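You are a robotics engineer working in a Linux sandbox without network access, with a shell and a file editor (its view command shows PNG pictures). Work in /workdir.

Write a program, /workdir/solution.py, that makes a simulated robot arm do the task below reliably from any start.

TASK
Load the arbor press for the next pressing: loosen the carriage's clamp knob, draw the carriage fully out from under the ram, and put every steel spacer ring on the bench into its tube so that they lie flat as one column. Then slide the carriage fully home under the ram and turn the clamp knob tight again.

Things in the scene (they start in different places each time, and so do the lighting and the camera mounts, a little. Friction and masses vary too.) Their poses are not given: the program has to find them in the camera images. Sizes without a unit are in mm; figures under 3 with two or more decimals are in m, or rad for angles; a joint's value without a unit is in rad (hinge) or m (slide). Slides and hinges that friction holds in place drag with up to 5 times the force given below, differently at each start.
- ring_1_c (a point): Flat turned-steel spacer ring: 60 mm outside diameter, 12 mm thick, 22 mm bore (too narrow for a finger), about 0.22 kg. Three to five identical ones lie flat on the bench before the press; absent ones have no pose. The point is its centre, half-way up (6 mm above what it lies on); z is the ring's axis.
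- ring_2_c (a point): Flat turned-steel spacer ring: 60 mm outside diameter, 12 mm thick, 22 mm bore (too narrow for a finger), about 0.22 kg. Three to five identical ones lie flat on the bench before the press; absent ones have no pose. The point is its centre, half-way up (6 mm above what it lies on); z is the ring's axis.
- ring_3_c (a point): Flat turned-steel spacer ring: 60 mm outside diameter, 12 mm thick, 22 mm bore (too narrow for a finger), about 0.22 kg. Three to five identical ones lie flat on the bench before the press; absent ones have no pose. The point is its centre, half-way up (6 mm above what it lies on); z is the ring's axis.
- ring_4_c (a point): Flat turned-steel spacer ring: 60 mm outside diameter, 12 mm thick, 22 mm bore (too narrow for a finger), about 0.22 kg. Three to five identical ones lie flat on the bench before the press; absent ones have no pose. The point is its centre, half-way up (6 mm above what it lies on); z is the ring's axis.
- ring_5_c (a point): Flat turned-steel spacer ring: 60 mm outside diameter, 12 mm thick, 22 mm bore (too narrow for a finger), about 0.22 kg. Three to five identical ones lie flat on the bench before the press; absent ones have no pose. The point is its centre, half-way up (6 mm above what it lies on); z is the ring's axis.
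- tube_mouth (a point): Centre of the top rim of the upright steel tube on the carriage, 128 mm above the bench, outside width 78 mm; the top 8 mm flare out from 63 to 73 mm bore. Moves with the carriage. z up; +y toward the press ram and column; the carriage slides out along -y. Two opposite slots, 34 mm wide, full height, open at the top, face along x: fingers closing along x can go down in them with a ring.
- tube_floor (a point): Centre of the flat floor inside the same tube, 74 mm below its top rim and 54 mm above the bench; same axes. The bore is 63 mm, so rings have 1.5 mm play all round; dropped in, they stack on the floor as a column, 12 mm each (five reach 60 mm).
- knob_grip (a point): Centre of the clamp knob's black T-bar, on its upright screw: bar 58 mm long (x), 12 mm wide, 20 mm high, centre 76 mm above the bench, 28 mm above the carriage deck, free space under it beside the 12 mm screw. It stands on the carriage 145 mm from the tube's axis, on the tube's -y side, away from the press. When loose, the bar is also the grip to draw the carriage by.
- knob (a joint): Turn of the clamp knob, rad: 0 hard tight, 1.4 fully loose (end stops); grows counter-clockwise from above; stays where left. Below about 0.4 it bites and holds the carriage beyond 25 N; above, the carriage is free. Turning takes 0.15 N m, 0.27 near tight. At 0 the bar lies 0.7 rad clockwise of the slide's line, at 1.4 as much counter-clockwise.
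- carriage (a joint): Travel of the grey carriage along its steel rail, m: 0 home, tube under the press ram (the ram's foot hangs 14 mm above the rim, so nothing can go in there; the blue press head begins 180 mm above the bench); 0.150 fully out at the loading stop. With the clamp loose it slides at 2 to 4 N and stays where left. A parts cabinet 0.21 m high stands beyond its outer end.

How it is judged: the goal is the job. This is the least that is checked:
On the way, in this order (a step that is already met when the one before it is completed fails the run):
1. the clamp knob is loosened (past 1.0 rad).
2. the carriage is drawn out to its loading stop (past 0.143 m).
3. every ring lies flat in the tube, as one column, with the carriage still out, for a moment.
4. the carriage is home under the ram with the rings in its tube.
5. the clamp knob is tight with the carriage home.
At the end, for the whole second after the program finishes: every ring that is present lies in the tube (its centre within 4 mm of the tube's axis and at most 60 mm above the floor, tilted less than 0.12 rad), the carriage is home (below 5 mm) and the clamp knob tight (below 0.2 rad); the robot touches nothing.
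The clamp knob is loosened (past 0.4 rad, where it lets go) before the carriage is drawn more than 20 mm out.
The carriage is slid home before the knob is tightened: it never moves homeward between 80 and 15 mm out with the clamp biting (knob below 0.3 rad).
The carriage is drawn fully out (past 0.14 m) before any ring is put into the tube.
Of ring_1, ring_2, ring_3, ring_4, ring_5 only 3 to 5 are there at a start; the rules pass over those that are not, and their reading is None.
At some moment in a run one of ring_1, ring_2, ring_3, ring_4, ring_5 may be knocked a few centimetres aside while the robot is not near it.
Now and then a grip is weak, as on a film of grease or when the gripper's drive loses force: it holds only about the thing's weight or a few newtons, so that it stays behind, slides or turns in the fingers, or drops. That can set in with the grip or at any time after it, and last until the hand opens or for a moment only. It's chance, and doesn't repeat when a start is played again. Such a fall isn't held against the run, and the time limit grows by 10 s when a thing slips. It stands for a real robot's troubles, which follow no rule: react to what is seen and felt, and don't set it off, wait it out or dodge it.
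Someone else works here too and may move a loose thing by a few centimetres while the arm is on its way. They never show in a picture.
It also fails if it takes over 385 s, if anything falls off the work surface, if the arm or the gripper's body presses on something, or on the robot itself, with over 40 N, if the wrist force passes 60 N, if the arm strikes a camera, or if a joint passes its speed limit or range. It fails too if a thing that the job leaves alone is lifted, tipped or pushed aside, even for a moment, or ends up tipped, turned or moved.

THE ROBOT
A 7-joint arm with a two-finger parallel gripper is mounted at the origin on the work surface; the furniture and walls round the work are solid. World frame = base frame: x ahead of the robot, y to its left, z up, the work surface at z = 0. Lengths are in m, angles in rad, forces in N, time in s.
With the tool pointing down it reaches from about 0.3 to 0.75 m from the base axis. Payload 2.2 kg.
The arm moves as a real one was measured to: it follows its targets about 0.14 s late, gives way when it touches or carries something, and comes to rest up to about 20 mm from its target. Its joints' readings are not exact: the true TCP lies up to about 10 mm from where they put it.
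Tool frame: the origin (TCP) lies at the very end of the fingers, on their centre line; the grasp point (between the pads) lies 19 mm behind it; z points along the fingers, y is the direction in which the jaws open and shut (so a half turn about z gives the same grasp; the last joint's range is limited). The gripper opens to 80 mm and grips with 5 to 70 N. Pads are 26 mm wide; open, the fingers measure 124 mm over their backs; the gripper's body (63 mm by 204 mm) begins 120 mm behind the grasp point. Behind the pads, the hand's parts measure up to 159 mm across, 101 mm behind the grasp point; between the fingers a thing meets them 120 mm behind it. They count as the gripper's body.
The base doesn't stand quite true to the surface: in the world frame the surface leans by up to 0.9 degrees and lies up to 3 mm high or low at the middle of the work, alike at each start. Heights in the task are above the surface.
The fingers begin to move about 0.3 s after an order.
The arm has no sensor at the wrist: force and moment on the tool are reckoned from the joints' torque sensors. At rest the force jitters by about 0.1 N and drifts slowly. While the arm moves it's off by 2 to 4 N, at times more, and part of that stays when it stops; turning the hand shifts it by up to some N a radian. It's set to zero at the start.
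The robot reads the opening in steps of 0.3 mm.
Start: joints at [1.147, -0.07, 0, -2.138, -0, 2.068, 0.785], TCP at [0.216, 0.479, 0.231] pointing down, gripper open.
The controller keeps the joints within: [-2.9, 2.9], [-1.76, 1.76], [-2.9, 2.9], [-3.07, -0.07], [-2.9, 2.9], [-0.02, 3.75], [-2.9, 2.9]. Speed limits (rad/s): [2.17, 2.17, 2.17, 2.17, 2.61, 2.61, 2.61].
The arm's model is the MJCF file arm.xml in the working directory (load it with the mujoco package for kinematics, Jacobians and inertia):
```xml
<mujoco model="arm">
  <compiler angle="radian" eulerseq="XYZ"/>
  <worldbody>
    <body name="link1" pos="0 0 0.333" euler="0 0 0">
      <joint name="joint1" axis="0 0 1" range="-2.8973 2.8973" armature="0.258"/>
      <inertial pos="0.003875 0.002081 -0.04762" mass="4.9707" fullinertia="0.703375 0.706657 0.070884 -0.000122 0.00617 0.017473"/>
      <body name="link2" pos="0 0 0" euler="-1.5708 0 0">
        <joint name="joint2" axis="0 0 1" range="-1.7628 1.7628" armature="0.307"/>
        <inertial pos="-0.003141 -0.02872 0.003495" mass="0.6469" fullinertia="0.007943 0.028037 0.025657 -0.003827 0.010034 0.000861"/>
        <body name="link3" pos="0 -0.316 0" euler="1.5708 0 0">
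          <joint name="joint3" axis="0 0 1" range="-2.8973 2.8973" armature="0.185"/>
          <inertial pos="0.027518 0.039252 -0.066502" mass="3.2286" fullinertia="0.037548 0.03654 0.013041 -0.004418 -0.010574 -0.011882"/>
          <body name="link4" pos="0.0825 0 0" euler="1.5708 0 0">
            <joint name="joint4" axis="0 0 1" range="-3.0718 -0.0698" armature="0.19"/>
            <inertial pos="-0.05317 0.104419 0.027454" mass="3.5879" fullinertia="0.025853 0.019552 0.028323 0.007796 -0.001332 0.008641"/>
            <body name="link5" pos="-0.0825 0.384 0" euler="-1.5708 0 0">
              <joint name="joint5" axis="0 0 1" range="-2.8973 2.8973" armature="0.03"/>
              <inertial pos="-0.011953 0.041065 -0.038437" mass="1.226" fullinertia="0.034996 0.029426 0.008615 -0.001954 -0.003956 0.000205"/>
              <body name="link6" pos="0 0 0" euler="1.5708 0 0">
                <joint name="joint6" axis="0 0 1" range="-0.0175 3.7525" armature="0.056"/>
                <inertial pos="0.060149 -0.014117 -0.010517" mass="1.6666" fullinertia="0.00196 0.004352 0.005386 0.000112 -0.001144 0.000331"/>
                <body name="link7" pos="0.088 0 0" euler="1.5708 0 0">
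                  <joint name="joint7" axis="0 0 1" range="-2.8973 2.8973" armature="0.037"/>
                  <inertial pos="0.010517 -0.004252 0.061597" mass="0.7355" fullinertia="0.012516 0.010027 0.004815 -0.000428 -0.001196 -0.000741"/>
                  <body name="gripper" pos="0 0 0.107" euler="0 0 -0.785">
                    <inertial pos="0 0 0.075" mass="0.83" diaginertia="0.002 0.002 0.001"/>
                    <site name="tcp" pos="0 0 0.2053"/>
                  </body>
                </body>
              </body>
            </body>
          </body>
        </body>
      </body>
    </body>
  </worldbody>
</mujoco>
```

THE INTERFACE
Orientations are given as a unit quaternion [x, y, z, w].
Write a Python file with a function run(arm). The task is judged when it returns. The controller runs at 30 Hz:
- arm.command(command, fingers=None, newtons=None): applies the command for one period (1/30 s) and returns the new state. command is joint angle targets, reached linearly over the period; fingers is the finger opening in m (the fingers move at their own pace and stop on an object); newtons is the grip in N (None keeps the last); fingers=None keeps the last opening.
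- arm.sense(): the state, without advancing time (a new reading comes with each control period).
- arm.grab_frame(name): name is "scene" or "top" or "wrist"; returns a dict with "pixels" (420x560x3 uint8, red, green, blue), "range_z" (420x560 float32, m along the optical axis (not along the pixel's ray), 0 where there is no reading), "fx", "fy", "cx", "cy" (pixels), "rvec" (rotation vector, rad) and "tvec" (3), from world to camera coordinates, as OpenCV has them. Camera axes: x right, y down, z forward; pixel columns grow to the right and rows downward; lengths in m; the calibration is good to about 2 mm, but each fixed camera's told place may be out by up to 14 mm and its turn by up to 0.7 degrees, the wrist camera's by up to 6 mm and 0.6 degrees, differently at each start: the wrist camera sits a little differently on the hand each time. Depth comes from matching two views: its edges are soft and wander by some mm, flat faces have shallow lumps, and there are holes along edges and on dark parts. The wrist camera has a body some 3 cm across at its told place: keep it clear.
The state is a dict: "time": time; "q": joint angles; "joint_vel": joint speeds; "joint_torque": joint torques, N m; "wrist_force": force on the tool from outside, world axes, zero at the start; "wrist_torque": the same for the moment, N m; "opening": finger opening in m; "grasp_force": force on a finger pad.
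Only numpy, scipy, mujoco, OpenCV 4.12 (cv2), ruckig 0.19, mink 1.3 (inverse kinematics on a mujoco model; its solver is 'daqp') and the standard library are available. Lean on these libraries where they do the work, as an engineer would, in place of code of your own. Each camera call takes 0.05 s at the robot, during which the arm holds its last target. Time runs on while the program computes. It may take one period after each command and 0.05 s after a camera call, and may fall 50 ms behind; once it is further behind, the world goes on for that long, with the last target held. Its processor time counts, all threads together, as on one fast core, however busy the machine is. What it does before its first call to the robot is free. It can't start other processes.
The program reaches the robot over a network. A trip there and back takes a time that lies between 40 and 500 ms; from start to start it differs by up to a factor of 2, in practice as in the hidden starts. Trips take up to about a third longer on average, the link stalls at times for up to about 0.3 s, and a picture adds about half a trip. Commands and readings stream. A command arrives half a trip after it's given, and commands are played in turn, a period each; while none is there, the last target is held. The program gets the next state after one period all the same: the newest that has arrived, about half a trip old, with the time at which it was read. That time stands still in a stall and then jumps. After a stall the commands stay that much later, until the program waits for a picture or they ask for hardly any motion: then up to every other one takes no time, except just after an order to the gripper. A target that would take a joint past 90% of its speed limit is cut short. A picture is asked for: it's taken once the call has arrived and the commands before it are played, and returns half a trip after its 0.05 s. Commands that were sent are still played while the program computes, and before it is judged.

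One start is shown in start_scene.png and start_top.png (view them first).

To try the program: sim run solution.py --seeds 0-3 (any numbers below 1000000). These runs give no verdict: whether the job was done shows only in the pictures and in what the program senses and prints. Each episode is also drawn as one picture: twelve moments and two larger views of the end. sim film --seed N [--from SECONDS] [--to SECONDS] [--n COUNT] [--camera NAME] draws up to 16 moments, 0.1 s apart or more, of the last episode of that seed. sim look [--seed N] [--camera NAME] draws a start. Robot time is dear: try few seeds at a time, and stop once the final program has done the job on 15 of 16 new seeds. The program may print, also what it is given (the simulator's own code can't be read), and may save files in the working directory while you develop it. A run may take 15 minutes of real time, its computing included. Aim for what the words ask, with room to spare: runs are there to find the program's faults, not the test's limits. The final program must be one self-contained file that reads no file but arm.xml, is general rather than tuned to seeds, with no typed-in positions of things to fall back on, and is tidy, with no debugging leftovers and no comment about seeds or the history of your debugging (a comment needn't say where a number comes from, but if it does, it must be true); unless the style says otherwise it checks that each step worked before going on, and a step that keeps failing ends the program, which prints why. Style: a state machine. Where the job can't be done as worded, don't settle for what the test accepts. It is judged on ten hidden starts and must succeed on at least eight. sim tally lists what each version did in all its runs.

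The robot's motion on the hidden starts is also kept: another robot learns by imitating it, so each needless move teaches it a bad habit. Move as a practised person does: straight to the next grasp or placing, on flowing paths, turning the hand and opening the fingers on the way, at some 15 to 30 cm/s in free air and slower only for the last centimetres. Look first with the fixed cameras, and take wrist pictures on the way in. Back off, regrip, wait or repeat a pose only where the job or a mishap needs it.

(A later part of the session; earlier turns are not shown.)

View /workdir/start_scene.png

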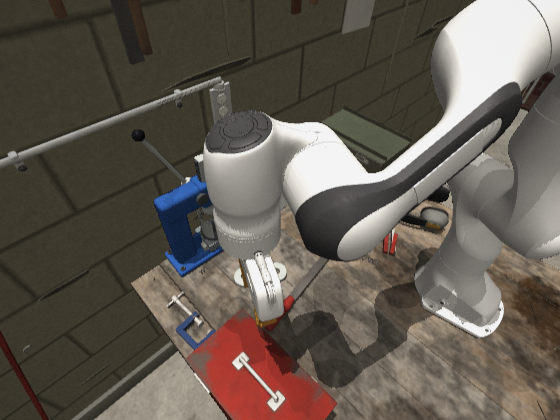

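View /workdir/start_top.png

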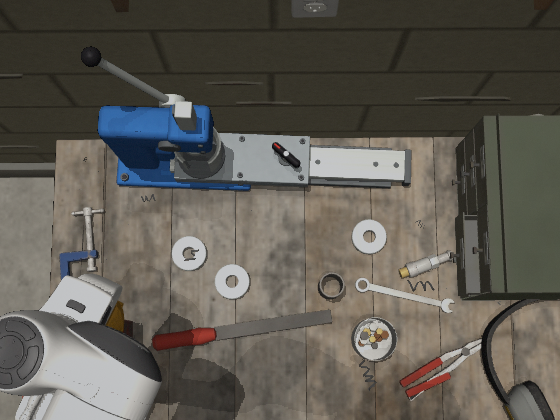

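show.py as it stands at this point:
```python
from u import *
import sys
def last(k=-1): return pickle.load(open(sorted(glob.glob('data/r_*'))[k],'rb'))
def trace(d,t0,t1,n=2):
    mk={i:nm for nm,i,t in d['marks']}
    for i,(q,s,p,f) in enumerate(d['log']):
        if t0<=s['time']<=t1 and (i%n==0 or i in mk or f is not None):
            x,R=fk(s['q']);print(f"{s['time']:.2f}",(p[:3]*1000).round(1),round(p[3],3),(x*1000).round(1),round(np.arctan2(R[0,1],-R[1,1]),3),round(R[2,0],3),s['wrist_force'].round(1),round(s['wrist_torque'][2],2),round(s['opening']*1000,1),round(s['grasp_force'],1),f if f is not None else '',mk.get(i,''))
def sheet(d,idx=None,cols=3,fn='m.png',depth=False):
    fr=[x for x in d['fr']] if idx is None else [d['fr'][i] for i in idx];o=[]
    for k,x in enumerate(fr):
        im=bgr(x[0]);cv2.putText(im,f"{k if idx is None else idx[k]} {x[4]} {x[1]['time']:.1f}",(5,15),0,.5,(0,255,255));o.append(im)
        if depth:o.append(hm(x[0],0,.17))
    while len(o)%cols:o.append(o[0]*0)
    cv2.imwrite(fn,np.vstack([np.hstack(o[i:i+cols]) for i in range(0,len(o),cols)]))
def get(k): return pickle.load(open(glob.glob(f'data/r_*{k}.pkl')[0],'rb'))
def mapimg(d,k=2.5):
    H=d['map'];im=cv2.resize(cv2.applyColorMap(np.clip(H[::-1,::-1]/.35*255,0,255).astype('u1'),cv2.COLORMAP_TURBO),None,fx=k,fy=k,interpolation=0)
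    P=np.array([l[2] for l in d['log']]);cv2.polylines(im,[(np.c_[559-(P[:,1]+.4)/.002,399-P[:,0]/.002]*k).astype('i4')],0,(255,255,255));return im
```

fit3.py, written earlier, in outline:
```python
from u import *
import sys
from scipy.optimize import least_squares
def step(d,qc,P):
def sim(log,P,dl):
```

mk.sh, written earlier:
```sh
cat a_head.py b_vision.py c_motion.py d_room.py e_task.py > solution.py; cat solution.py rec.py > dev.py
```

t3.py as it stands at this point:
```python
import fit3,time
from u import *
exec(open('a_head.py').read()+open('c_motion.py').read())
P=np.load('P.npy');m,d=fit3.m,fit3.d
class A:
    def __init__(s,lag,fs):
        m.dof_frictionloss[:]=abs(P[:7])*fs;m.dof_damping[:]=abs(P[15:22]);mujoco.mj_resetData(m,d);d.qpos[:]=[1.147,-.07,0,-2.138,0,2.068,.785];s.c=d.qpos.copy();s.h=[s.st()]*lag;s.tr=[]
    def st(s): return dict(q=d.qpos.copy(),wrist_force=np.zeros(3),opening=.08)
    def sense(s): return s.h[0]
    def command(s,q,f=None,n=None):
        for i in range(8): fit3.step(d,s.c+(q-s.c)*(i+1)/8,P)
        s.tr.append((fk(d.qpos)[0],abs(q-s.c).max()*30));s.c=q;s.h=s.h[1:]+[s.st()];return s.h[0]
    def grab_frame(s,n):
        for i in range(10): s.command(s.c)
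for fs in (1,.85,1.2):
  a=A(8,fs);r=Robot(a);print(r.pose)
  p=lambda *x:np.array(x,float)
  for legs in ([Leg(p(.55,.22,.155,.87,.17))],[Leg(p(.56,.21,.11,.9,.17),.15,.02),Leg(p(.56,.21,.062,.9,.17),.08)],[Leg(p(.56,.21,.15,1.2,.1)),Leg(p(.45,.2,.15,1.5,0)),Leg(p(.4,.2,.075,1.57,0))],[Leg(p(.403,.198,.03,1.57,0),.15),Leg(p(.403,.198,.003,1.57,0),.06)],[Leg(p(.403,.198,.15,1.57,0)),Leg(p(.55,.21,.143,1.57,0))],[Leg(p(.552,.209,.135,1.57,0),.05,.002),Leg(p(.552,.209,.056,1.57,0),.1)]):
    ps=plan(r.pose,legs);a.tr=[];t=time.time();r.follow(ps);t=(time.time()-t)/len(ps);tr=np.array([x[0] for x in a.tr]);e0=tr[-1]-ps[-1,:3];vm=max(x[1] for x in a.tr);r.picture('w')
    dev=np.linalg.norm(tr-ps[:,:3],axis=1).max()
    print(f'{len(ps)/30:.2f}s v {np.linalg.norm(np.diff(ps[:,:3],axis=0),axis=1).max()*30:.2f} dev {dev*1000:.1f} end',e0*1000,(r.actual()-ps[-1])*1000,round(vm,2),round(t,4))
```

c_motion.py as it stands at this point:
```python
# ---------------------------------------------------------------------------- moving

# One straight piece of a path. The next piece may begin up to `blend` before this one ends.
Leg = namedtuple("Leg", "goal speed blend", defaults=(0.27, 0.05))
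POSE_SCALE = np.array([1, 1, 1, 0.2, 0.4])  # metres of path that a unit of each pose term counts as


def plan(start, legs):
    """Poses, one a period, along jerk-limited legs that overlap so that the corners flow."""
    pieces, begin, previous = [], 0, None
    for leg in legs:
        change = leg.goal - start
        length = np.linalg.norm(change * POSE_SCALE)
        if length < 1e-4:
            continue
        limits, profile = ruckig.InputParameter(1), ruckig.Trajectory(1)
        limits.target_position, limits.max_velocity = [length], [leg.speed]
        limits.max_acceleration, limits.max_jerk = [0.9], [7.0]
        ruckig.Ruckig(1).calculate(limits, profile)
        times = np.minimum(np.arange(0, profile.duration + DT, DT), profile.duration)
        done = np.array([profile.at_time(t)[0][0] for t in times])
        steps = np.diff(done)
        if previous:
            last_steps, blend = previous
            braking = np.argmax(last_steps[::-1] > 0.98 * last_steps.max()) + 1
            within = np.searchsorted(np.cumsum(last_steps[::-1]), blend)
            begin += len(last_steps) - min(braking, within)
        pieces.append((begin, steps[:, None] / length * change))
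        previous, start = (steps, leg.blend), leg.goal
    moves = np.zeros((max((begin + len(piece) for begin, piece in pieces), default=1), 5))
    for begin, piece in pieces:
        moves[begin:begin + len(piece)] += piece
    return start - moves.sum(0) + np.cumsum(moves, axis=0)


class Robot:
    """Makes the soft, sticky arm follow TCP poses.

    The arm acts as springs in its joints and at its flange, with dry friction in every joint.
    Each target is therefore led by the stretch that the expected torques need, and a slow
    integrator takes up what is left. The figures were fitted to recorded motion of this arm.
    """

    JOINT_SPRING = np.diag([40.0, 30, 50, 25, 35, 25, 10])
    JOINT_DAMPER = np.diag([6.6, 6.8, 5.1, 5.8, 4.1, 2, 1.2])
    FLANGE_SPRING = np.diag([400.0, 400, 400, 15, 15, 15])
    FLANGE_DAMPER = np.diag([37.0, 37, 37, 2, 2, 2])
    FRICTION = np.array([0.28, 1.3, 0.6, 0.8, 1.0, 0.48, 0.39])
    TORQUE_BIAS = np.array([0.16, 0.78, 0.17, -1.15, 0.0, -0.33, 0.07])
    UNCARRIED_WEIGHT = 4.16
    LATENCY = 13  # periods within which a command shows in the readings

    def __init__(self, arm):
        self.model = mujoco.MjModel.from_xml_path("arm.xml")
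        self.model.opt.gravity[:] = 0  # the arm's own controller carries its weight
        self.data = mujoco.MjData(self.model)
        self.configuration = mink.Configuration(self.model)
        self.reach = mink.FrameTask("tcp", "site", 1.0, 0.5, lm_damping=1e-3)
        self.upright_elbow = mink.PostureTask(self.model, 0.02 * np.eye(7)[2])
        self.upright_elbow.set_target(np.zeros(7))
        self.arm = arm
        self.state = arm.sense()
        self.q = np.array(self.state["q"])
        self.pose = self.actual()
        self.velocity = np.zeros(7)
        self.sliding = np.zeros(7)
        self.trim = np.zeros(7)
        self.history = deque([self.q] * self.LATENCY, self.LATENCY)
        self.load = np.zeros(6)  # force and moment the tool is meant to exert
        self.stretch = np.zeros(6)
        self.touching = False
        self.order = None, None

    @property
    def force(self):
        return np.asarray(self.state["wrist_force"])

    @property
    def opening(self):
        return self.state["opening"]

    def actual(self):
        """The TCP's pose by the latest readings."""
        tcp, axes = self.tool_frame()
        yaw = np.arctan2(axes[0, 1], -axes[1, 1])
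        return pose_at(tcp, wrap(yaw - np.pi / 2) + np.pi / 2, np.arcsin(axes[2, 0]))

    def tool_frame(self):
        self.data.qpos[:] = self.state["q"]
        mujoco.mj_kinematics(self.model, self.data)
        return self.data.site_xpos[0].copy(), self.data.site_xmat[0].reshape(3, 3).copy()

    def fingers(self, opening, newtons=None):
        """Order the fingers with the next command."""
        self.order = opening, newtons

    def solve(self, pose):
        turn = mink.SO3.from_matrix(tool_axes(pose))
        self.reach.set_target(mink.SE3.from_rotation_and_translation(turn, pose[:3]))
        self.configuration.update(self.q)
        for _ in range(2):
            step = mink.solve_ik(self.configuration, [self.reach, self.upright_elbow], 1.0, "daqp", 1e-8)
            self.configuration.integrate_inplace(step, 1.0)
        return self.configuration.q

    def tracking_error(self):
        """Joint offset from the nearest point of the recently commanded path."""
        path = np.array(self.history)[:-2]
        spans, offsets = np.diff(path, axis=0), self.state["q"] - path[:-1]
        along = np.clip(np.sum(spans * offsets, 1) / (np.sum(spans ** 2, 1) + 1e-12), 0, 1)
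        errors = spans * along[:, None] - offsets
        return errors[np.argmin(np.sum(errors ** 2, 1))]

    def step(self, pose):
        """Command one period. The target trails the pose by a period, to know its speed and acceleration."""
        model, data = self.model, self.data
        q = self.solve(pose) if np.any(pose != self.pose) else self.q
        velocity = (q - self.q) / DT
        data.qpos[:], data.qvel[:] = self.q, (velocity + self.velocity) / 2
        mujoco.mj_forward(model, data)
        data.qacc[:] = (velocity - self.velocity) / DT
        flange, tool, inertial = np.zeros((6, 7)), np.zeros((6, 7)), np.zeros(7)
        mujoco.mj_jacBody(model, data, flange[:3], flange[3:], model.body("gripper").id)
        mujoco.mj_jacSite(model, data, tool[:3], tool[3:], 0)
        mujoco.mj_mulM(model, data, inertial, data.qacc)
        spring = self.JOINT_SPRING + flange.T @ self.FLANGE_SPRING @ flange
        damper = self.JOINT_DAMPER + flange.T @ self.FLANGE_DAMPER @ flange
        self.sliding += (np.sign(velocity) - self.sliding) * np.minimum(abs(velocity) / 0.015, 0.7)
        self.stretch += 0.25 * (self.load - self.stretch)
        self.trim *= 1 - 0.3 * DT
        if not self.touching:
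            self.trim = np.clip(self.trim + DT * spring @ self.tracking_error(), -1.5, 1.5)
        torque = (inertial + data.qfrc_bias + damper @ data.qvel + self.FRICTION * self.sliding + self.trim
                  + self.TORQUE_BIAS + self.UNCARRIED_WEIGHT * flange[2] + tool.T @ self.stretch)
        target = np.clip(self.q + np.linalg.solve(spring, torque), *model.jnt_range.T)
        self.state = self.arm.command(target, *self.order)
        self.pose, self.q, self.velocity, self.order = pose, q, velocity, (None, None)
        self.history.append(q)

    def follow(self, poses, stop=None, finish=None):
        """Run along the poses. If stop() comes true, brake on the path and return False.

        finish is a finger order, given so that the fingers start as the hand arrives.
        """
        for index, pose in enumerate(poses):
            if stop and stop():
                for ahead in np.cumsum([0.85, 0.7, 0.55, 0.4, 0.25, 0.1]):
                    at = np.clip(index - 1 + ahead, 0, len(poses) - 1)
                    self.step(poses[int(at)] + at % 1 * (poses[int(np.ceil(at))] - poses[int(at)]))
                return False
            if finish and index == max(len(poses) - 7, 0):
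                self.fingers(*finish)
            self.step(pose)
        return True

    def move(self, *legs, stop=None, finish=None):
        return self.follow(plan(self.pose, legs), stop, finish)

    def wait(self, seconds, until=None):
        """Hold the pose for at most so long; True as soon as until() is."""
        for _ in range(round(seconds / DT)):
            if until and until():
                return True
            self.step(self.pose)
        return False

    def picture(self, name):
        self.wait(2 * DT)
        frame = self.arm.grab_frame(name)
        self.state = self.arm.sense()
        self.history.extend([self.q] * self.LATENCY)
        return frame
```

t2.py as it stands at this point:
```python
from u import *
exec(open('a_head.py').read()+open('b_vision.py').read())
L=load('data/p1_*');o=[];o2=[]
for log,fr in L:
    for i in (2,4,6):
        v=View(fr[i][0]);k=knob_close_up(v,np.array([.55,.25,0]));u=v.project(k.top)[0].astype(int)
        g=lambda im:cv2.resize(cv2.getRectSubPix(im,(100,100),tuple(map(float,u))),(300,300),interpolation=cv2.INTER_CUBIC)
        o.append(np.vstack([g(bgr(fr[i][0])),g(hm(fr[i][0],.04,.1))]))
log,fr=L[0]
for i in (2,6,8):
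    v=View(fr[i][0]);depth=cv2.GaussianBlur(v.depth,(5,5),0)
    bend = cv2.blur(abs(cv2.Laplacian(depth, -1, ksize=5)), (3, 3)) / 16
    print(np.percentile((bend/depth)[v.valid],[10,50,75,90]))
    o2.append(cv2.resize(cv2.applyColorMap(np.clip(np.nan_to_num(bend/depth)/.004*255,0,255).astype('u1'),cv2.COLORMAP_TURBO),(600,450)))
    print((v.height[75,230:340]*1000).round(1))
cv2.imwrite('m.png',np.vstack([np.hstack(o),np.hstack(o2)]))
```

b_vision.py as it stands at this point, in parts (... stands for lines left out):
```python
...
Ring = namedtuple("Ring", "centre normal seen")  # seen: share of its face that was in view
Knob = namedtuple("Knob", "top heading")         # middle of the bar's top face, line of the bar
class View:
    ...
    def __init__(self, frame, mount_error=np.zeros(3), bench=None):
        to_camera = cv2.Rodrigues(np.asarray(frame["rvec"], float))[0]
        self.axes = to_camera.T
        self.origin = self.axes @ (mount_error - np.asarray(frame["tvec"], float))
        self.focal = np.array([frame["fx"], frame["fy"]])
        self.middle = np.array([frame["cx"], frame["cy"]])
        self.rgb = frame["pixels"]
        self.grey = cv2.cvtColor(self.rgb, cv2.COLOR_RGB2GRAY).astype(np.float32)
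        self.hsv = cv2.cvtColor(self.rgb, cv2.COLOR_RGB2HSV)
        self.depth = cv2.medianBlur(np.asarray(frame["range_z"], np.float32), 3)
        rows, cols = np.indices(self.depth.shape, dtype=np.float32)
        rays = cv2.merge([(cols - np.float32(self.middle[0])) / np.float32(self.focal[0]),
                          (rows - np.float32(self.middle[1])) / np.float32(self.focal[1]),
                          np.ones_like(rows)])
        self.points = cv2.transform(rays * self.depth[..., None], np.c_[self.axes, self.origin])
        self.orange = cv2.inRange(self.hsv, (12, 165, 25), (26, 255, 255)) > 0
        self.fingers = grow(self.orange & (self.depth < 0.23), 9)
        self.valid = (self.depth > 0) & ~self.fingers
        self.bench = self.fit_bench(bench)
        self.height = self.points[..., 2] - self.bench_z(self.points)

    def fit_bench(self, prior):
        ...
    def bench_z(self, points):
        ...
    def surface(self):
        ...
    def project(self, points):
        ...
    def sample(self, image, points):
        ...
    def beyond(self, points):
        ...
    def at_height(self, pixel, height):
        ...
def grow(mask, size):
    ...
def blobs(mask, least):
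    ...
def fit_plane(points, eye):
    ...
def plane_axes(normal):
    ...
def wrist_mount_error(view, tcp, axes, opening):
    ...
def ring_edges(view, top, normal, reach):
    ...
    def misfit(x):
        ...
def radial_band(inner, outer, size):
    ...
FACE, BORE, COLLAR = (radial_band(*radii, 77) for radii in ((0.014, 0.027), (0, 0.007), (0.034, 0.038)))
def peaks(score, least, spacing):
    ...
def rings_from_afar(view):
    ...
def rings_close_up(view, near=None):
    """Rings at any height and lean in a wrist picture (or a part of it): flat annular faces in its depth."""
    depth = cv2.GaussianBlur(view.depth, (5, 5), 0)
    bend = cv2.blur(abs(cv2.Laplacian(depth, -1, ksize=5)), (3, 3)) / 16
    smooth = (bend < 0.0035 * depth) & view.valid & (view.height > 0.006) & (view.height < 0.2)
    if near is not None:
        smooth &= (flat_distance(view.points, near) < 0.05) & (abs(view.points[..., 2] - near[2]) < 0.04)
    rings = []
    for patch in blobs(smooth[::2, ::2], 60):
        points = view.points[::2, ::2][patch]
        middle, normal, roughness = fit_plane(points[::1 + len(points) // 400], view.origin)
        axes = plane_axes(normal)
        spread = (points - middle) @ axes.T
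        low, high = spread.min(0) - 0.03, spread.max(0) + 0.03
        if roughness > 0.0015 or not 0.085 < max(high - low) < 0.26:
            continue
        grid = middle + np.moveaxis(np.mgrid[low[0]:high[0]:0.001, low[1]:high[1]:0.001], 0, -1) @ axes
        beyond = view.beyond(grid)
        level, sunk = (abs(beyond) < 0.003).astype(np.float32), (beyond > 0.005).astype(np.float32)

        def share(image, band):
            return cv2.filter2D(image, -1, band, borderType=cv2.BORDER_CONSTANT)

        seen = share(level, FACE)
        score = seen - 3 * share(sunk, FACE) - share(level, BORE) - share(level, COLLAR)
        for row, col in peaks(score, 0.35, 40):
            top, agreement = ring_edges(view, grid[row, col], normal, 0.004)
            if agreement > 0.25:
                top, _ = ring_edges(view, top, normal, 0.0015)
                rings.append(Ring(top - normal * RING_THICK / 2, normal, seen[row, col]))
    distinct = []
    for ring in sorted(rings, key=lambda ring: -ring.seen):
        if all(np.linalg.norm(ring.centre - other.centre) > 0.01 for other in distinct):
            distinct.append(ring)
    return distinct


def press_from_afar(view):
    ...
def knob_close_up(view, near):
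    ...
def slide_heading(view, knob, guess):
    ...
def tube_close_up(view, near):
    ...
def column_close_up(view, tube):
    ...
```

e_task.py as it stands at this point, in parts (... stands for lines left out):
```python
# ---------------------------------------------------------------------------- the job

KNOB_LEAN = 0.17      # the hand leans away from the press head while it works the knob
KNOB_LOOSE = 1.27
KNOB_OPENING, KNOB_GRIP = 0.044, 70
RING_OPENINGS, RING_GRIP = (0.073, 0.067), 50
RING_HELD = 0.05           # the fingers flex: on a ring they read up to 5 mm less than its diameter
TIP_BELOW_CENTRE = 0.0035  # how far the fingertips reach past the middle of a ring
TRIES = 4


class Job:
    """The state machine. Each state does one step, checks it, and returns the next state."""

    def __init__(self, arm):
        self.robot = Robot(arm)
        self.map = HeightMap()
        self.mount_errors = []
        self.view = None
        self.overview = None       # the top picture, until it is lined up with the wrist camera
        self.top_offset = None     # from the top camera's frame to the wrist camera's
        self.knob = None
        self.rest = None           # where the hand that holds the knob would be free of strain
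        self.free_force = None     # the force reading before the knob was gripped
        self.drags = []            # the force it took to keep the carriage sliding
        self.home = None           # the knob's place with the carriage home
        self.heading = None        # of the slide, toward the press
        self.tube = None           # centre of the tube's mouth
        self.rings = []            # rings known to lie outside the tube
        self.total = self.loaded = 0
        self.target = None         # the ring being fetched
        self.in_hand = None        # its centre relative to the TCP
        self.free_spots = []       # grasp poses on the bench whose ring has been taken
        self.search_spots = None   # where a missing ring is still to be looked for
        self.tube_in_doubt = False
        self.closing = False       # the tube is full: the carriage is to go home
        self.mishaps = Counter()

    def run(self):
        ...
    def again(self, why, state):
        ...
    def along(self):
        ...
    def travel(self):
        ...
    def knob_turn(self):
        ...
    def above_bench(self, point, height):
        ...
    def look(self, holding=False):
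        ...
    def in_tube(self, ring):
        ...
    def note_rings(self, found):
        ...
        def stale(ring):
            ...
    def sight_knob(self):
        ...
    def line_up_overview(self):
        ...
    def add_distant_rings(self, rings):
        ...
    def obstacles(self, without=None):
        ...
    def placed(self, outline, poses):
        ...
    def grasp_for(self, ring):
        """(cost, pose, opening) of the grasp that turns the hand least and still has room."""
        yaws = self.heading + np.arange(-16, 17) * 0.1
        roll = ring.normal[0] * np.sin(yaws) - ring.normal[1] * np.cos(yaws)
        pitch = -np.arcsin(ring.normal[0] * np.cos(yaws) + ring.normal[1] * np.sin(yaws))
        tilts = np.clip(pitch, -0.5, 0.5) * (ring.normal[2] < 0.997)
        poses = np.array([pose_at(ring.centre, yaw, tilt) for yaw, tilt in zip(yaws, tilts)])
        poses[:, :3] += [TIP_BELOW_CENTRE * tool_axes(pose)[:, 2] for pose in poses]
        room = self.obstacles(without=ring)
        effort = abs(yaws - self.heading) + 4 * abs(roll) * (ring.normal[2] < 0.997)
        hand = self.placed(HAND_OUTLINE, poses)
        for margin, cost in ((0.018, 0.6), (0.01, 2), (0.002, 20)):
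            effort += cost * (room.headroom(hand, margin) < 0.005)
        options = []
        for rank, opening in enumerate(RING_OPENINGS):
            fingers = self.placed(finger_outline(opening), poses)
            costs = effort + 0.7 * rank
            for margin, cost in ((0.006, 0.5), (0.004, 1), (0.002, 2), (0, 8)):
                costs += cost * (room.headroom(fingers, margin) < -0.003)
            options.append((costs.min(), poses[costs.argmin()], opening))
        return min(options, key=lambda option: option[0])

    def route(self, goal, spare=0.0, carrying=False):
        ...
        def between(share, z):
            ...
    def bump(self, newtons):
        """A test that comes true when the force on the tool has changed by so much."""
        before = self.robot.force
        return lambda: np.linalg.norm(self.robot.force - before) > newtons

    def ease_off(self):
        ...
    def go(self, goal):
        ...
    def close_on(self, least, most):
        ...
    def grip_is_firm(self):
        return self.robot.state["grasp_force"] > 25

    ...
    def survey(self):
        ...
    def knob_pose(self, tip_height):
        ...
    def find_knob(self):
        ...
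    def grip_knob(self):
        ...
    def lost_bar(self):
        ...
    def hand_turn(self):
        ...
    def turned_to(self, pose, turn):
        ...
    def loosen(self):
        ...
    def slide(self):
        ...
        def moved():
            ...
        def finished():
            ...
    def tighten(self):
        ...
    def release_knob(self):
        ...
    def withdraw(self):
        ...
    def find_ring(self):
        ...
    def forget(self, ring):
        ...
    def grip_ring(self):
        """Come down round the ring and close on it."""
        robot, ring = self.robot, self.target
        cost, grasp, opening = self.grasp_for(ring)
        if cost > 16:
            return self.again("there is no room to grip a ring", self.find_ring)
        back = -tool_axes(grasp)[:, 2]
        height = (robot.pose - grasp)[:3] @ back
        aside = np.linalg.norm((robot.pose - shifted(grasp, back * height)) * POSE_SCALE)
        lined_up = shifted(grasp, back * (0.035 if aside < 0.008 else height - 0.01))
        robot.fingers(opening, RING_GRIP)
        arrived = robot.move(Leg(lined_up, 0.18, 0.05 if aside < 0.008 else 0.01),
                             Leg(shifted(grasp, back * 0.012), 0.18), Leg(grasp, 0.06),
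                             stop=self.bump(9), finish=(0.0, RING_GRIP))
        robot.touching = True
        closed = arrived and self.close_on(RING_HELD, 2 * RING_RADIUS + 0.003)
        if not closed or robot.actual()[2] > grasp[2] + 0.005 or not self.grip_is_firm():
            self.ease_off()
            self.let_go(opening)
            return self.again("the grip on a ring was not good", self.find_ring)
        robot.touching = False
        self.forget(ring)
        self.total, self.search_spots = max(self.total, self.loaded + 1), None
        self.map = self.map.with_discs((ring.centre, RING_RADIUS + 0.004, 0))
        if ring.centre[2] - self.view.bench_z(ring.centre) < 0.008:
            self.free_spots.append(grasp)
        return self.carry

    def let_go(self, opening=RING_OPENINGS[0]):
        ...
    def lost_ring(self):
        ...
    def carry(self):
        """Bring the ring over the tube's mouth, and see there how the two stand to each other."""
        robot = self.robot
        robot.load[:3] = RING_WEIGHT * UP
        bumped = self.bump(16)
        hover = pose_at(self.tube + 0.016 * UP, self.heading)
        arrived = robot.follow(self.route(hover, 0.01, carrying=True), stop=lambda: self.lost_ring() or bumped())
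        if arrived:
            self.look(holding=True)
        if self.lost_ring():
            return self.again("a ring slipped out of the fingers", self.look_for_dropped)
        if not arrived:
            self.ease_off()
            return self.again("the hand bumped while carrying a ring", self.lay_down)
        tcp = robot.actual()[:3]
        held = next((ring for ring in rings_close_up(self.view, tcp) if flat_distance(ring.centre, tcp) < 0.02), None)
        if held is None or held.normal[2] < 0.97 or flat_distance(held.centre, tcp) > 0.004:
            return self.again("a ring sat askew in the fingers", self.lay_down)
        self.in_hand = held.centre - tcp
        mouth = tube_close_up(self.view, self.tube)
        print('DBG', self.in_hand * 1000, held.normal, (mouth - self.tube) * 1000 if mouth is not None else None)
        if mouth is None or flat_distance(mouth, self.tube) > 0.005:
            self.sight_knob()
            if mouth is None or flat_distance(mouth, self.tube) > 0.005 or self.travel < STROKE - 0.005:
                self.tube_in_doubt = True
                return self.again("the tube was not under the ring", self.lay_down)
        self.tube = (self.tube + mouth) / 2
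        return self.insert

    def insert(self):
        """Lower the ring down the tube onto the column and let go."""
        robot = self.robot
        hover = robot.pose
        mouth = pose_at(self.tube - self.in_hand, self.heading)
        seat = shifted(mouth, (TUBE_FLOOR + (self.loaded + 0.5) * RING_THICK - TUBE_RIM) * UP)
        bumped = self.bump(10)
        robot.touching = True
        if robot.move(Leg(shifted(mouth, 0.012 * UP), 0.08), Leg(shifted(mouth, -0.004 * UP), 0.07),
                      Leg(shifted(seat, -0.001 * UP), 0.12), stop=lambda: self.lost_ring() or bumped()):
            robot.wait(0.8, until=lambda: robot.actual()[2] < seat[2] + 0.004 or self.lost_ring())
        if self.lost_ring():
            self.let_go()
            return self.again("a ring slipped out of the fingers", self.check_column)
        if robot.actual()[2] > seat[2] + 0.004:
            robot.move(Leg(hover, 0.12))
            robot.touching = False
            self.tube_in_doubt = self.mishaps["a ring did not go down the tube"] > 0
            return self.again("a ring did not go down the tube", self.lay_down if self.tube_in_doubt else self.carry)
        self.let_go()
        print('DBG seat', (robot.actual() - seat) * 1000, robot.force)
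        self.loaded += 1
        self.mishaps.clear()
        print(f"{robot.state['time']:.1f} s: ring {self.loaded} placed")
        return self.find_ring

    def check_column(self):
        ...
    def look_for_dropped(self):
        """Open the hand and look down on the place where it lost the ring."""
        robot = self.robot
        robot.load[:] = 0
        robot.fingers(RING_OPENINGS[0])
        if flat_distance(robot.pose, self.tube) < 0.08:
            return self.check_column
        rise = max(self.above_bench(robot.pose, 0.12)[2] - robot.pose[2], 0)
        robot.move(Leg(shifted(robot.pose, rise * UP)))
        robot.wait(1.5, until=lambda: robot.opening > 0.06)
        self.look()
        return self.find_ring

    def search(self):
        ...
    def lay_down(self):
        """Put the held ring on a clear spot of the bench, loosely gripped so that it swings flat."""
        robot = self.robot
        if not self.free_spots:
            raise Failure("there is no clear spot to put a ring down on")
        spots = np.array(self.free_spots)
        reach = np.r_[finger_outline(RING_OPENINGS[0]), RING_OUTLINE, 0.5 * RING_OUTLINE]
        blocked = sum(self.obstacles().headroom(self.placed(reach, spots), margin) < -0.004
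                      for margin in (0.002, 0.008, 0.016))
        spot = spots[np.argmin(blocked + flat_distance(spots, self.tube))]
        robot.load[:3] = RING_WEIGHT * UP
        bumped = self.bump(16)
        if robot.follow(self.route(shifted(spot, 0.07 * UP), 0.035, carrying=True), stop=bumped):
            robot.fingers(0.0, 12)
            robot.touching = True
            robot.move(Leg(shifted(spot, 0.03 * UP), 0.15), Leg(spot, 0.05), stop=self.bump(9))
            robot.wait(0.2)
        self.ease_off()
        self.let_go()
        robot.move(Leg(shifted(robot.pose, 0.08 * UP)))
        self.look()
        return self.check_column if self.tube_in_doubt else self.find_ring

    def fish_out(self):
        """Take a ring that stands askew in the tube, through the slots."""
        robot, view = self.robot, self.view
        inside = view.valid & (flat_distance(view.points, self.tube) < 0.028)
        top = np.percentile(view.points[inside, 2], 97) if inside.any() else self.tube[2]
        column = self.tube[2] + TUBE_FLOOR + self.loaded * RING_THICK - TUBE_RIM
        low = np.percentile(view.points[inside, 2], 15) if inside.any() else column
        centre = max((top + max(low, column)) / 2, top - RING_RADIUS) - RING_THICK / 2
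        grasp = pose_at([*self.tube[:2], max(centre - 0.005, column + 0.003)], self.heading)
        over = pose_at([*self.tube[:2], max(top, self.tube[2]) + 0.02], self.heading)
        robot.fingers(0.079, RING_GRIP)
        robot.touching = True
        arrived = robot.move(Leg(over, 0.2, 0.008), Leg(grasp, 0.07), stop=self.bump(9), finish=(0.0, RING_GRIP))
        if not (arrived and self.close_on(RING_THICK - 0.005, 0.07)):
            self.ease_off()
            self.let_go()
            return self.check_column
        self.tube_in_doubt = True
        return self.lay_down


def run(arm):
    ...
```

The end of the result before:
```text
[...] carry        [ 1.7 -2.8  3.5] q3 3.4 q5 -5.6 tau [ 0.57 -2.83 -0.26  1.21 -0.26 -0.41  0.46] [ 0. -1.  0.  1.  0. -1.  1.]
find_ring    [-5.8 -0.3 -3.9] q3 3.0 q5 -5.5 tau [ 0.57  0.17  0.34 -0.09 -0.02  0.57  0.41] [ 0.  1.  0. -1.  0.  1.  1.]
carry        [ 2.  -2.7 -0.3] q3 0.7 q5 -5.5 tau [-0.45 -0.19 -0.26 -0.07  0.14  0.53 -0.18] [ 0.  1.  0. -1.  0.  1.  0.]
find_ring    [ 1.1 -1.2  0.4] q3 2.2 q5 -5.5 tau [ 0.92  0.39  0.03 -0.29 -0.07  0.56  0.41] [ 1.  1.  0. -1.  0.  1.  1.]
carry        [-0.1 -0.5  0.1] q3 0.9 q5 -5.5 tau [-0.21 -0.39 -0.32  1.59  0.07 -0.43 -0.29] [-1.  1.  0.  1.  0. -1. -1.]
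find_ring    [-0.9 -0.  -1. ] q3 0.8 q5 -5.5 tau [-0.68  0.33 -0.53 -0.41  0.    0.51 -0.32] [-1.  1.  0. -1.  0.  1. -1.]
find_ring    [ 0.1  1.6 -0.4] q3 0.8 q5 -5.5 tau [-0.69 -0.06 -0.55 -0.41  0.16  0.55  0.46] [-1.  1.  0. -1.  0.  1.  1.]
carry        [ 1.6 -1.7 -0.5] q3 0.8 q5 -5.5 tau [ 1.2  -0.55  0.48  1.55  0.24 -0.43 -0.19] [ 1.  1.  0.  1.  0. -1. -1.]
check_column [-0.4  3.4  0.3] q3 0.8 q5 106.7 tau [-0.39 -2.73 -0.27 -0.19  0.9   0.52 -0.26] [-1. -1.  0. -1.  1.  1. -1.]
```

```bash
cd /workdir; cat > fit5.py <<'E'
from show import *
import fit3
from fit3 import m,d,step
from multiprocessing import Pool
from scipy.optimize import least_squares
segs=[]
for fn in sorted(glob.glob('data/r_*')):
    D_=pickle.load(open(fn,'rb'));log=D_['log'];mk=D_['marks']
    for k,(nm,i0,t) in enumerate(mk[:-1]):
        if nm in('find_knob','find_ring','carry','check_column') and mk[k-1][0]!='insert' or nm in('find_ring',):
            fr=[x for x in D_['fr'] if x[3]==mk[k+1][1] and x[4]==nm]
            if not fr or mk[k+1][1]-i0<20 or (nm=='carry' and mk[k-1][0]=='insert'):continue
            segs.append((log[i0+2][1]['q'],np.array([l[0] for l in log[i0:mk[k+1][1]]]),fr[-1][1]['q'],nm=='carry'))
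def one(a):
    x,(q0,Q,q1,ring)=a;P=x.copy();P[14]+=2.16*ring
    m.dof_frictionloss[:]=abs(x[:7]);m.dof_damping[:]=abs(x[15:22]);mujoco.mj_resetData(m,d);d.qpos[:]=q0;c=Q[0]
    for q in list(Q)+[Q[-1]]*5:
        for i in range(8): step(d,c+(q-c)*(i+1)/8,P)
        c=q
    return d.qpos-q1
pool=Pool(4);x0=np.load('P.npy')[:22];x0[:7]=abs(x0[:7]);x0[15:]=abs(x0[15:])
def res(x): return np.r_[np.concatenate(pool.map(one,[(x,s) for s in segs])),(x-x0)*.0015]
print(len(segs),res(x0)[:-22].reshape(-1,7).std(0)*1000)
o=least_squares(res,x0,jac=lambda x:(lambda r0:np.array([(res(x+np.eye(22)[i]*.02)-r0)/.02 for i in range(22)]).T)(res(x)),max_nfev=7,loss='soft_l1',f_scale=.002)
print(o.x[:7],o.x[7:15],o.x[15:],o.fun[:-22].reshape(-1,7).std(0)*1000);np.save('P2.npy',o.x)
E
OMP_NUM_THREADS=1 python fit5.py
```

```text
60 [3.9291 1.8862 1.8235 1.4896 1.4667 0.7745 2.6226]
[0.7687 1.3729 0.7535 0.8177 0.9705 0.4898 0.3497] [ 0.2479  0.7475  0.2682 -1.0549  0.0627 -0.3077  0.0704  4.0032] [ 2.3344  0.603   0.1337  0.7897  0.9656 -0.1298 -0.092 ] [1.2127 1.7628 0.8872 1.4078 0.6925 0.5284 1.348 ]
```

```bash
cd /workdir; cat > ed.py <<'E'
def ed(fn,*pairs):
    s=open(fn).read()
    for a,b in zip(pairs[::2],pairs[1::2]):
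        assert s.count(a)==1,(s.count(a),a)
        s=s.replace(a,b)
    open(fn,'w').write(s)
E
python - <<'E'
from ed import ed
ed('c_motion.py',"[6.6, 6.8, 5.1, 5.8, 4.1, 2, 1.2]","[6.3, 6.6, 5.1, 5.8, 4.0, 2.1, 1.1]",
"[0.28, 1.3, 0.6, 0.8, 1.0, 0.48, 0.39]","[0.74, 1.34, 0.72, 0.8, 0.96, 0.48, 0.35]",
"[0.16, 0.78, 0.17, -1.15, 0.0, -0.33, 0.07]","[0.25, 0.75, 0.27, -1.05, 0.06, -0.31, 0.07]","4.16","4.0",
"LATENCY = 13","LATENCY = 27",
"self.trim + DT * spring @ self.tracking_error(), -1.5, 1.5)","self.trim + 0.6 * DT * spring @ self.tracking_error(), -0.6, 0.6)",
'''    def picture(self, name):
''','''    def picture(self, name):
        """Stop for a picture. The next move starts from where the hand has come to rest."""
''',
'''        self.history.extend(''','''        if np.abs(self.state["joint_vel"]).max() < 0.05:
            self.pose = np.r_[self.actual()[:3], self.pose[3:]]
            self.q = self.solve(self.pose)
        self.history.extend(''')
ed('b_vision.py',"self.fingers = grow(self.orange & (self.depth < 0.23), 9)","self.fingers = grow((self.orange & (self.depth < 0.23)) | ((self.depth > 0) & (self.depth < 0.1)), 9)",
'''        for row, col in peaks(score, 0.35, 40):''','''        score[(share(sunk, COLLAR) < 0.2) | (share(sunk, BORE) < 0.15)] = 0
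        for row, col in peaks(score, 0.35, 40):''')
ed('e_task.py',"(0.073, 0.067), 50","(0.073, 0.067), 40",
"RING_HELD = 0.05           # the fingers flex: on a ring they read up to 5 mm less than its diameter","RING_HELD = 0.045          # the fingers flex: on a ring they read up to 8 mm less than its diameter",
"TIP_BELOW_CENTRE = 0.0035 ","TIP_BELOW_CENTRE = 0.004  ",
'"grasp_force"] > 25','"grasp_force"] > 20',
"effort = abs(yaws - self.heading) + 4 * abs(roll) * (ring.normal[2] < 0.997)","effort = (0.45 * abs(yaws - self.heading) + 0.55 * abs(yaws - self.robot.pose[3])\n                  + 4 * abs(roll) * (ring.normal[2] < 0.997))",
'''        """A test that comes true when the force on the tool has changed by so much."""
        before = self.robot.force
        return lambda: np.linalg.norm(self.robot.force - before) > newtons
''','''        """A test that comes true when the force on the tool has changed by so much, beyond a brush."""
        before, changes = self.robot.force, deque([0.0] * 3, 3)

        def bumped():
            changes.append(np.linalg.norm(self.robot.force - before))
            return min(changes) > newtons or changes[-1] > 2 * newtons

        return bumped
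''',
"stop=self.bump(9), finish=(0.0, RING_GRIP))\n        robot.touching = True\n        closed","stop=self.bump(7), finish=(0.0, RING_GRIP))\n        robot.touching = True\n        closed",
'''        bumped = self.bump(16)
        hover = pose_at(self.tube + 0.016 * UP, self.heading)
        arrived = robot.follow(self.route(hover, 0.01, carrying=True), stop=lambda: self.lost_ring() or bumped())
        if arrived:
            self.look(holding=True)
        if self.lost_ring():
            return self.again("a ring slipped out of the fingers", self.look_for_dropped)
        if not arrived:
            self.ease_off()
            return self.again("the hand bumped while carrying a ring", self.lay_down)
''','''        start = self.last_held = robot.pose
        bumped = self.bump(14)

        def trouble():
            if robot.state["grasp_force"] > 1:
                self.last_held = robot.actual()
            slack_at_lift = not self.grip_is_firm() and robot.actual()[2] < start[2] + 0.01
            return slack_at_lift or self.lost_ring() or bumped()

        hover = pose_at(self.tube + 0.016 * UP, self.heading)
        arrived = robot.follow(self.route(hover, 0.01, carrying=True), stop=trouble)
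        if arrived:
            self.look(holding=True)
        elif not self.grip_is_firm():
            robot.wait(0.4, until=self.lost_ring)
        if self.lost_ring():
            return self.again("a ring slipped out of the fingers", self.look_for_dropped)
        if not arrived:
            self.ease_off()
            return self.again("a ring could not be carried safely", self.lay_down)
''',
"            robot.wait(0.8, until=lambda: robot.actual()[2] < seat[2] + 0.004","            robot.wait(1.2, until=lambda: robot.actual()[2] < seat[2] + 0.004",
'''        if flat_distance(robot.pose, self.tube) < 0.08:
            return self.check_column
        rise = max(self.above_bench(robot.pose, 0.12)[2] - robot.pose[2], 0)
        robot.move(Leg(shifted(robot.pose, rise * UP)))
        robot.wait(1.5, until=lambda: robot.opening > 0.06)
        self.look()
        return self.find_ring
''','''        place = self.last_held
        if flat_distance(place, self.tube) < 0.06:
            return self.check_column
        lookout = pose_at([*place[:2], max(robot.pose[2], min(place[2] + 0.07, self.tube[2] + 0.03))], place[3])
        robot.move(Leg(lookout))
        robot.wait(1.5, until=lambda: robot.opening > 0.045)
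        below = [ring for ring in self.look() if flat_distance(ring.centre, place) < 0.03 and ring.seen > 0.8]
        if below and robot.pose[2] < below[0].centre[2] + 0.11:
            self.target = below[0]
            return self.grip_ring
        return self.find_ring
''',
'''        self.free_spots = [] ''','''        self.last_held = None      # where the hand was when it last felt the ring
        self.free_spots = [] ''')
E
sh mk.sh; sim run dev.py --seeds 4-9 | grep -v '^ *\[\|DBG seat'
```

```text
seed 4: ran (65.91 s, 1.32 s of it while the program computed)
  peaks (forces smoothed over 0.04 s; joint_speed as a share of its limit): {'wrist_N': 19.54, 'joint_speed': 0.55}
  printed:
    10.3 s: carriage at 150.5 mm, knob at 1.28 rad
    DBG [0.2213 0.1471 3.8922] [-0.0093 -0.0071  0.9999] [-0.5753  0.6231  0.    ]
    19.1 s: ring 1 placed
    DBG [ 0.2251 -0.0245  3.8226] [ 0.0045 -0.0187  0.9998] [-0.4093  0.4019  0.    ]
    26.9 s: ring 2 placed
    DBG [0.1685 0.5462 3.0684] [ 0.0027 -0.018   0.9998] [ 0.053  -0.0821  0.    ]
    35.3 s: ring 3 placed
    DBG [ 0.1822 -0.3423  3.4843] [ 0.0014 -0.0179  0.9998] [0.0777 0.0695 0.    ]
    43.2 s: ring 4 placed
    DBG [-0.2036 -1.5323  3.5681] [ 0.002  -0.0124  0.9999] [-0.1172 -0.1094  0.    ]
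    53.5 s: ring 5 placed
    63.1 s: carriage at 0.3 mm, knob at 0.01 rad
    done: 5 rings in the tube, carriage home, knob tight
    survey@0.0 find_knob@1.0 grip_knob@3.6 loosen@5.6 slide@7.1 release_knob@9.1 find_ring@10.3 grip_ring@13.3 carry@14.8 insert@17.2 find_ring@19.1 grip_ring@21.4 carry@22.9 insert@25.1 find_ring@26.9 grip_ring@29.4 carry@31.0 insert@33.4 find_ring@35.3 grip_ring@37.8 carry@39.3 insert@41.6 find_ring@43.2 grip_ring@46.7 carry@48.4 insert@51.9 find_ring@53.5 check_column@53.5 grip_knob@55.6 slide@58.1 tighten@60.1 release_knob@61.9 withdraw@63.1
    total 5 mount [[ 0.4258  3.0178 -4.0115]
    /workdir/data/r_1799220164209541314.pkl
seed 5: ran (65.27 s, 1.26 s of it while the program computed)
  peaks (forces smoothed over 0.04 s; joint_speed as a share of its limit): {'wrist_N': 19.2, 'joint_speed': 0.55}
  printed:
    11.0 s: carriage at 151.1 mm, knob at 1.26 rad
    DBG [-0.2404  0.3221  3.5686] [-0.0071 -0.0189  0.9998] [-1.5825  0.9206  0.    ]
    19.7 s: ring 1 placed
    DBG [-0.2411 -0.6407  3.7798] [ 0.002  -0.019   0.9998] [-1.2518  0.6472  0.    ]
    27.9 s: ring 2 placed
    DBG [-0.3105  0.8564  3.1919] [ 0.0024 -0.0202  0.9998] [-0.6845  0.0524  0.    ]
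    36.5 s: ring 3 placed
    DBG [-0.1918 -1.0963  3.761 ] [ 0.0016 -0.0163  0.9999] [0.0473 0.1586 0.    ]
    44.8 s: ring 4 placed
    DBG [-0.2697 -1.591   4.3798] [-0.0029 -0.0148  0.9999] [-0.2749  0.0298  0.    ]
    53.0 s: ring 5 placed
    62.4 s: carriage at 0.4 mm, knob at 0.00 rad
    done: 5 rings in the tube, carriage home, knob tight
    survey@0.0 find_knob@1.2 grip_knob@3.9 loosen@6.0 slide@7.5 release_knob@9.6 find_ring@11.0 grip_ring@13.6 carry@15.2 insert@17.7 find_ring@19.7 grip_ring@22.1 carry@23.8 insert@25.9 find_ring@27.9 grip_ring@30.5 carry@32.1 insert@34.7 find_ring@36.5 grip_ring@39.1 carry@40.6 insert@43.0 find_ring@44.8 grip_ring@47.2 carry@48.9 insert@51.3 find_ring@53.0 check_column@53.0 grip_knob@54.8 slide@57.3 tighten@59.1 release_knob@60.9 withdraw@62.4
    total 5 mount [[-1.2265  5.6146 -0.999 ]
    /workdir/data/r_1799220169702235753.pkl
seed 6: ran (50.27 s, 1.16 s of it while the program computed)
  peaks (forces smoothed over 0.04 s; joint_speed as a share of its limit): {'wrist_N': 22.18, 'joint_speed': 0.54}; upsets: ['ring_1 knocked at 20.4 s']
  printed:
    10.0 s: carriage at 150.9 mm, knob at 1.28 rad
    14.3 s: a ring slipped out of the fingers
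    DBG [-0.1209 -0.4282  3.9606] [-0.0024 -0.0113  0.9999] [-0.6248  0.5057  0.    ]
    21.4 s: ring 1 placed
    23.9 s: a ring was not where it had been seen
    DBG [-0.1245 -0.9015  4.3872] [ 0.0037 -0.0119  0.9999] [0.0249 0.2783 0.    ]
    30.4 s: ring 2 placed
    DBG [-0.0744  0.1359  3.6422] [ 0.008  -0.0165  0.9998] [-0.2025 -0.0242  0.    ]
    38.3 s: ring 3 placed
    47.3 s: carriage at 0.5 mm, knob at -0.00 rad
    done: 3 rings in the tube, carriage home, knob tight
    survey@0.0 find_knob@0.9 grip_knob@3.6 loosen@5.5 slide@6.9 release_knob@8.8 find_ring@10.0 grip_ring@12.2 carry@13.8 look_for_dropped@14.3 grip_ring@15.7 carry@17.3 insert@19.4 find_ring@21.4 find_ring@23.9 grip_ring@25.1 carry@26.6 insert@28.6 find_ring@30.4 grip_ring@32.8 carry@34.3 insert@36.7 find_ring@38.3 check_column@38.3 grip_knob@40.0 slide@42.3 tighten@44.3 release_knob@46.1 withdraw@47.3
    total 3 mount [[-1.3853 -0.4289  4.0789]
    /workdir/data/r_1799220154928248225.pkl
seed 7: ran (56.9 s, 1.05 s of it while the program computed)
  peaks (forces smoothed over 0.04 s; joint_speed as a share of its limit): {'wrist_N': 25.01, 'joint_speed': 0.54}; upsets: ['ring_3 knocked at 32.5 s']
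  printed:
    10.6 s: carriage at 150.1 mm, knob at 1.28 rad
    DBG [-0.0017 -0.6563  3.2226] [-0.0081 -0.0137  0.9999] [0.7284 0.4924 0.    ]
    18.8 s: ring 1 placed
    DBG [0.1057 1.1208 2.2605] [ 0.0022 -0.0153  0.9999] [0.6532 0.2615 0.    ]
    27.2 s: ring 2 placed
    DBG [0.0075 0.4076 3.0102] [ 0.0004 -0.0158  0.9999] [ 0.3373 -0.0945  0.    ]
    35.3 s: ring 3 placed
    DBG [0.0604 0.1218 3.6042] [ 0.0122 -0.0059  0.9999] [ 0.1141 -0.0845  0.    ]
    44.9 s: ring 4 placed
    54.0 s: carriage at -0.3 mm, knob at -0.00 rad
    done: 4 rings in the tube, carriage home, knob tight
    survey@0.0 find_knob@1.1 grip_knob@3.8 loosen@5.7 slide@7.1 release_knob@9.2 find_ring@10.6 grip_ring@12.9 carry@14.6 insert@16.8 find_ring@18.8 grip_ring@21.2 carry@22.9 insert@25.3 find_ring@27.2 grip_ring@29.6 carry@31.2 insert@33.4 find_ring@35.3 grip_ring@37.6 carry@40.1 insert@43.0 find_ring@44.9 check_column@44.9 grip_knob@46.6 slide@48.9 tighten@50.9 release_knob@52.7 withdraw@54.0
    total 4 mount [[ 2.064  -0.0501  0.9145]
    /workdir/data/r_1799220163314439904.pkl
seed 8: ran (56.58 s, 1.1 s of it while the program computed)
  peaks (forces smoothed over 0.04 s; joint_speed as a share of its limit): {'wrist_N': 22.88, 'joint_speed': 0.53}; upsets: ['ring_1 was moved 16 mm at 8.6 s', 'ring_5 knocked at 21.2 s']
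  printed:
    10.8 s: carriage at 150.5 mm, knob at 1.27 rad
    DBG [-0.0033 -0.8987  3.841 ] [-0.0113 -0.015   0.9998] [-1.1784  0.5373  0.    ]
    19.1 s: ring 1 placed
    DBG [-0.0606 -0.1451  3.9269] [-0.0029 -0.019   0.9998] [-0.5587  0.2215  0.    ]
    27.7 s: ring 2 placed
    DBG [-0.1052 -1.3282  3.7394] [-0.0026 -0.0121  0.9999] [-0.7266  0.1913  0.    ]
    36.2 s: ring 3 placed
    DBG [-0.2526 -0.1739  4.2624] [ 0.0031 -0.0149  0.9999] [-0.2603  0.2212  0.    ]
    44.4 s: ring 4 placed
    53.6 s: carriage at -0.0 mm, knob at -0.01 rad
    done: 4 rings in the tube, carriage home, knob tight
    survey@0.0 find_knob@1.1 grip_knob@3.9 loosen@5.9 slide@7.4 release_knob@9.5 find_ring@10.8 grip_ring@13.1 carry@14.7 insert@16.9 find_ring@19.1 grip_ring@21.8 carry@23.4 insert@25.7 find_ring@27.7 grip_ring@30.2 carry@31.9 insert@34.2 find_ring@36.2 grip_ring@38.5 carry@40.0 insert@42.6 find_ring@44.4 check_column@44.4 grip_knob@46.0 slide@48.5 tighten@50.5 release_knob@52.2 withdraw@53.6
    total 4 mount [[ 2.2396 -0.9919  0.7089]
    /workdir/data/r_1799220208477316627.pkl
seed 9: ran (50.46 s, 0.94 s of it while the program computed)
  peaks (forces smoothed over 0.04 s; joint_speed as a share of its limit): {'wrist_N': 18.58, 'joint_speed': 0.52}; upsets: ['ring_1 was moved 22 mm at 12.6 s', 'ring_5 knocked at 48.8 s']
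  printed:
    10.0 s: carriage at 151.0 mm, knob at 1.26 rad
    DBG [ 0.1732 -0.9048  3.5498] [ 0.0004 -0.027   0.9996] [-1.7205  0.6405  0.    ]
    19.6 s: ring 1 placed
    DBG [-0.0211 -1.53    3.9255] [-0.0005 -0.0218  0.9998] [-1.0717  0.7415  0.    ]
    29.3 s: ring 2 placed
    DBG [ 0.1157 -0.1954  3.7843] [ 0.0138 -0.02    0.9997] [-0.6156  0.0949  0.    ]
    38.2 s: ring 3 placed
    47.6 s: carriage at 0.5 mm, knob at 0.01 rad
    done: 3 rings in the tube, carriage home, knob tight
    survey@0.0 find_knob@1.0 grip_knob@3.7 loosen@5.6 slide@7.0 release_knob@8.7 find_ring@10.0 grip_ring@13.4 carry@15.3 insert@17.6 find_ring@19.6 grip_ring@22.4 carry@24.0 insert@27.4 find_ring@29.3 grip_ring@32.2 carry@33.7 insert@36.3 find_ring@38.2 check_column@38.2 grip_knob@40.4 slide@42.8 tighten@44.6 release_knob@46.4 withdraw@47.6
    total 3 mount [[-1.9891  0.9657  2.5749]
    /workdir/data/r_1799220208731594719.pkl
seed 4 drawn, picture: /workdir/pics/film_17_4.png
seed 5 drawn, picture: /workdir/pics/film_17_5.png
seed 6 drawn, picture: /workdir/pics/film_17_6.png
seed 7 drawn, picture: /workdir/pics/film_17_7.png
seed 8 drawn, picture: /workdir/pics/film_17_8.png
seed 9 drawn, picture: /workdir/pics/film_17_9.png
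6 run
```

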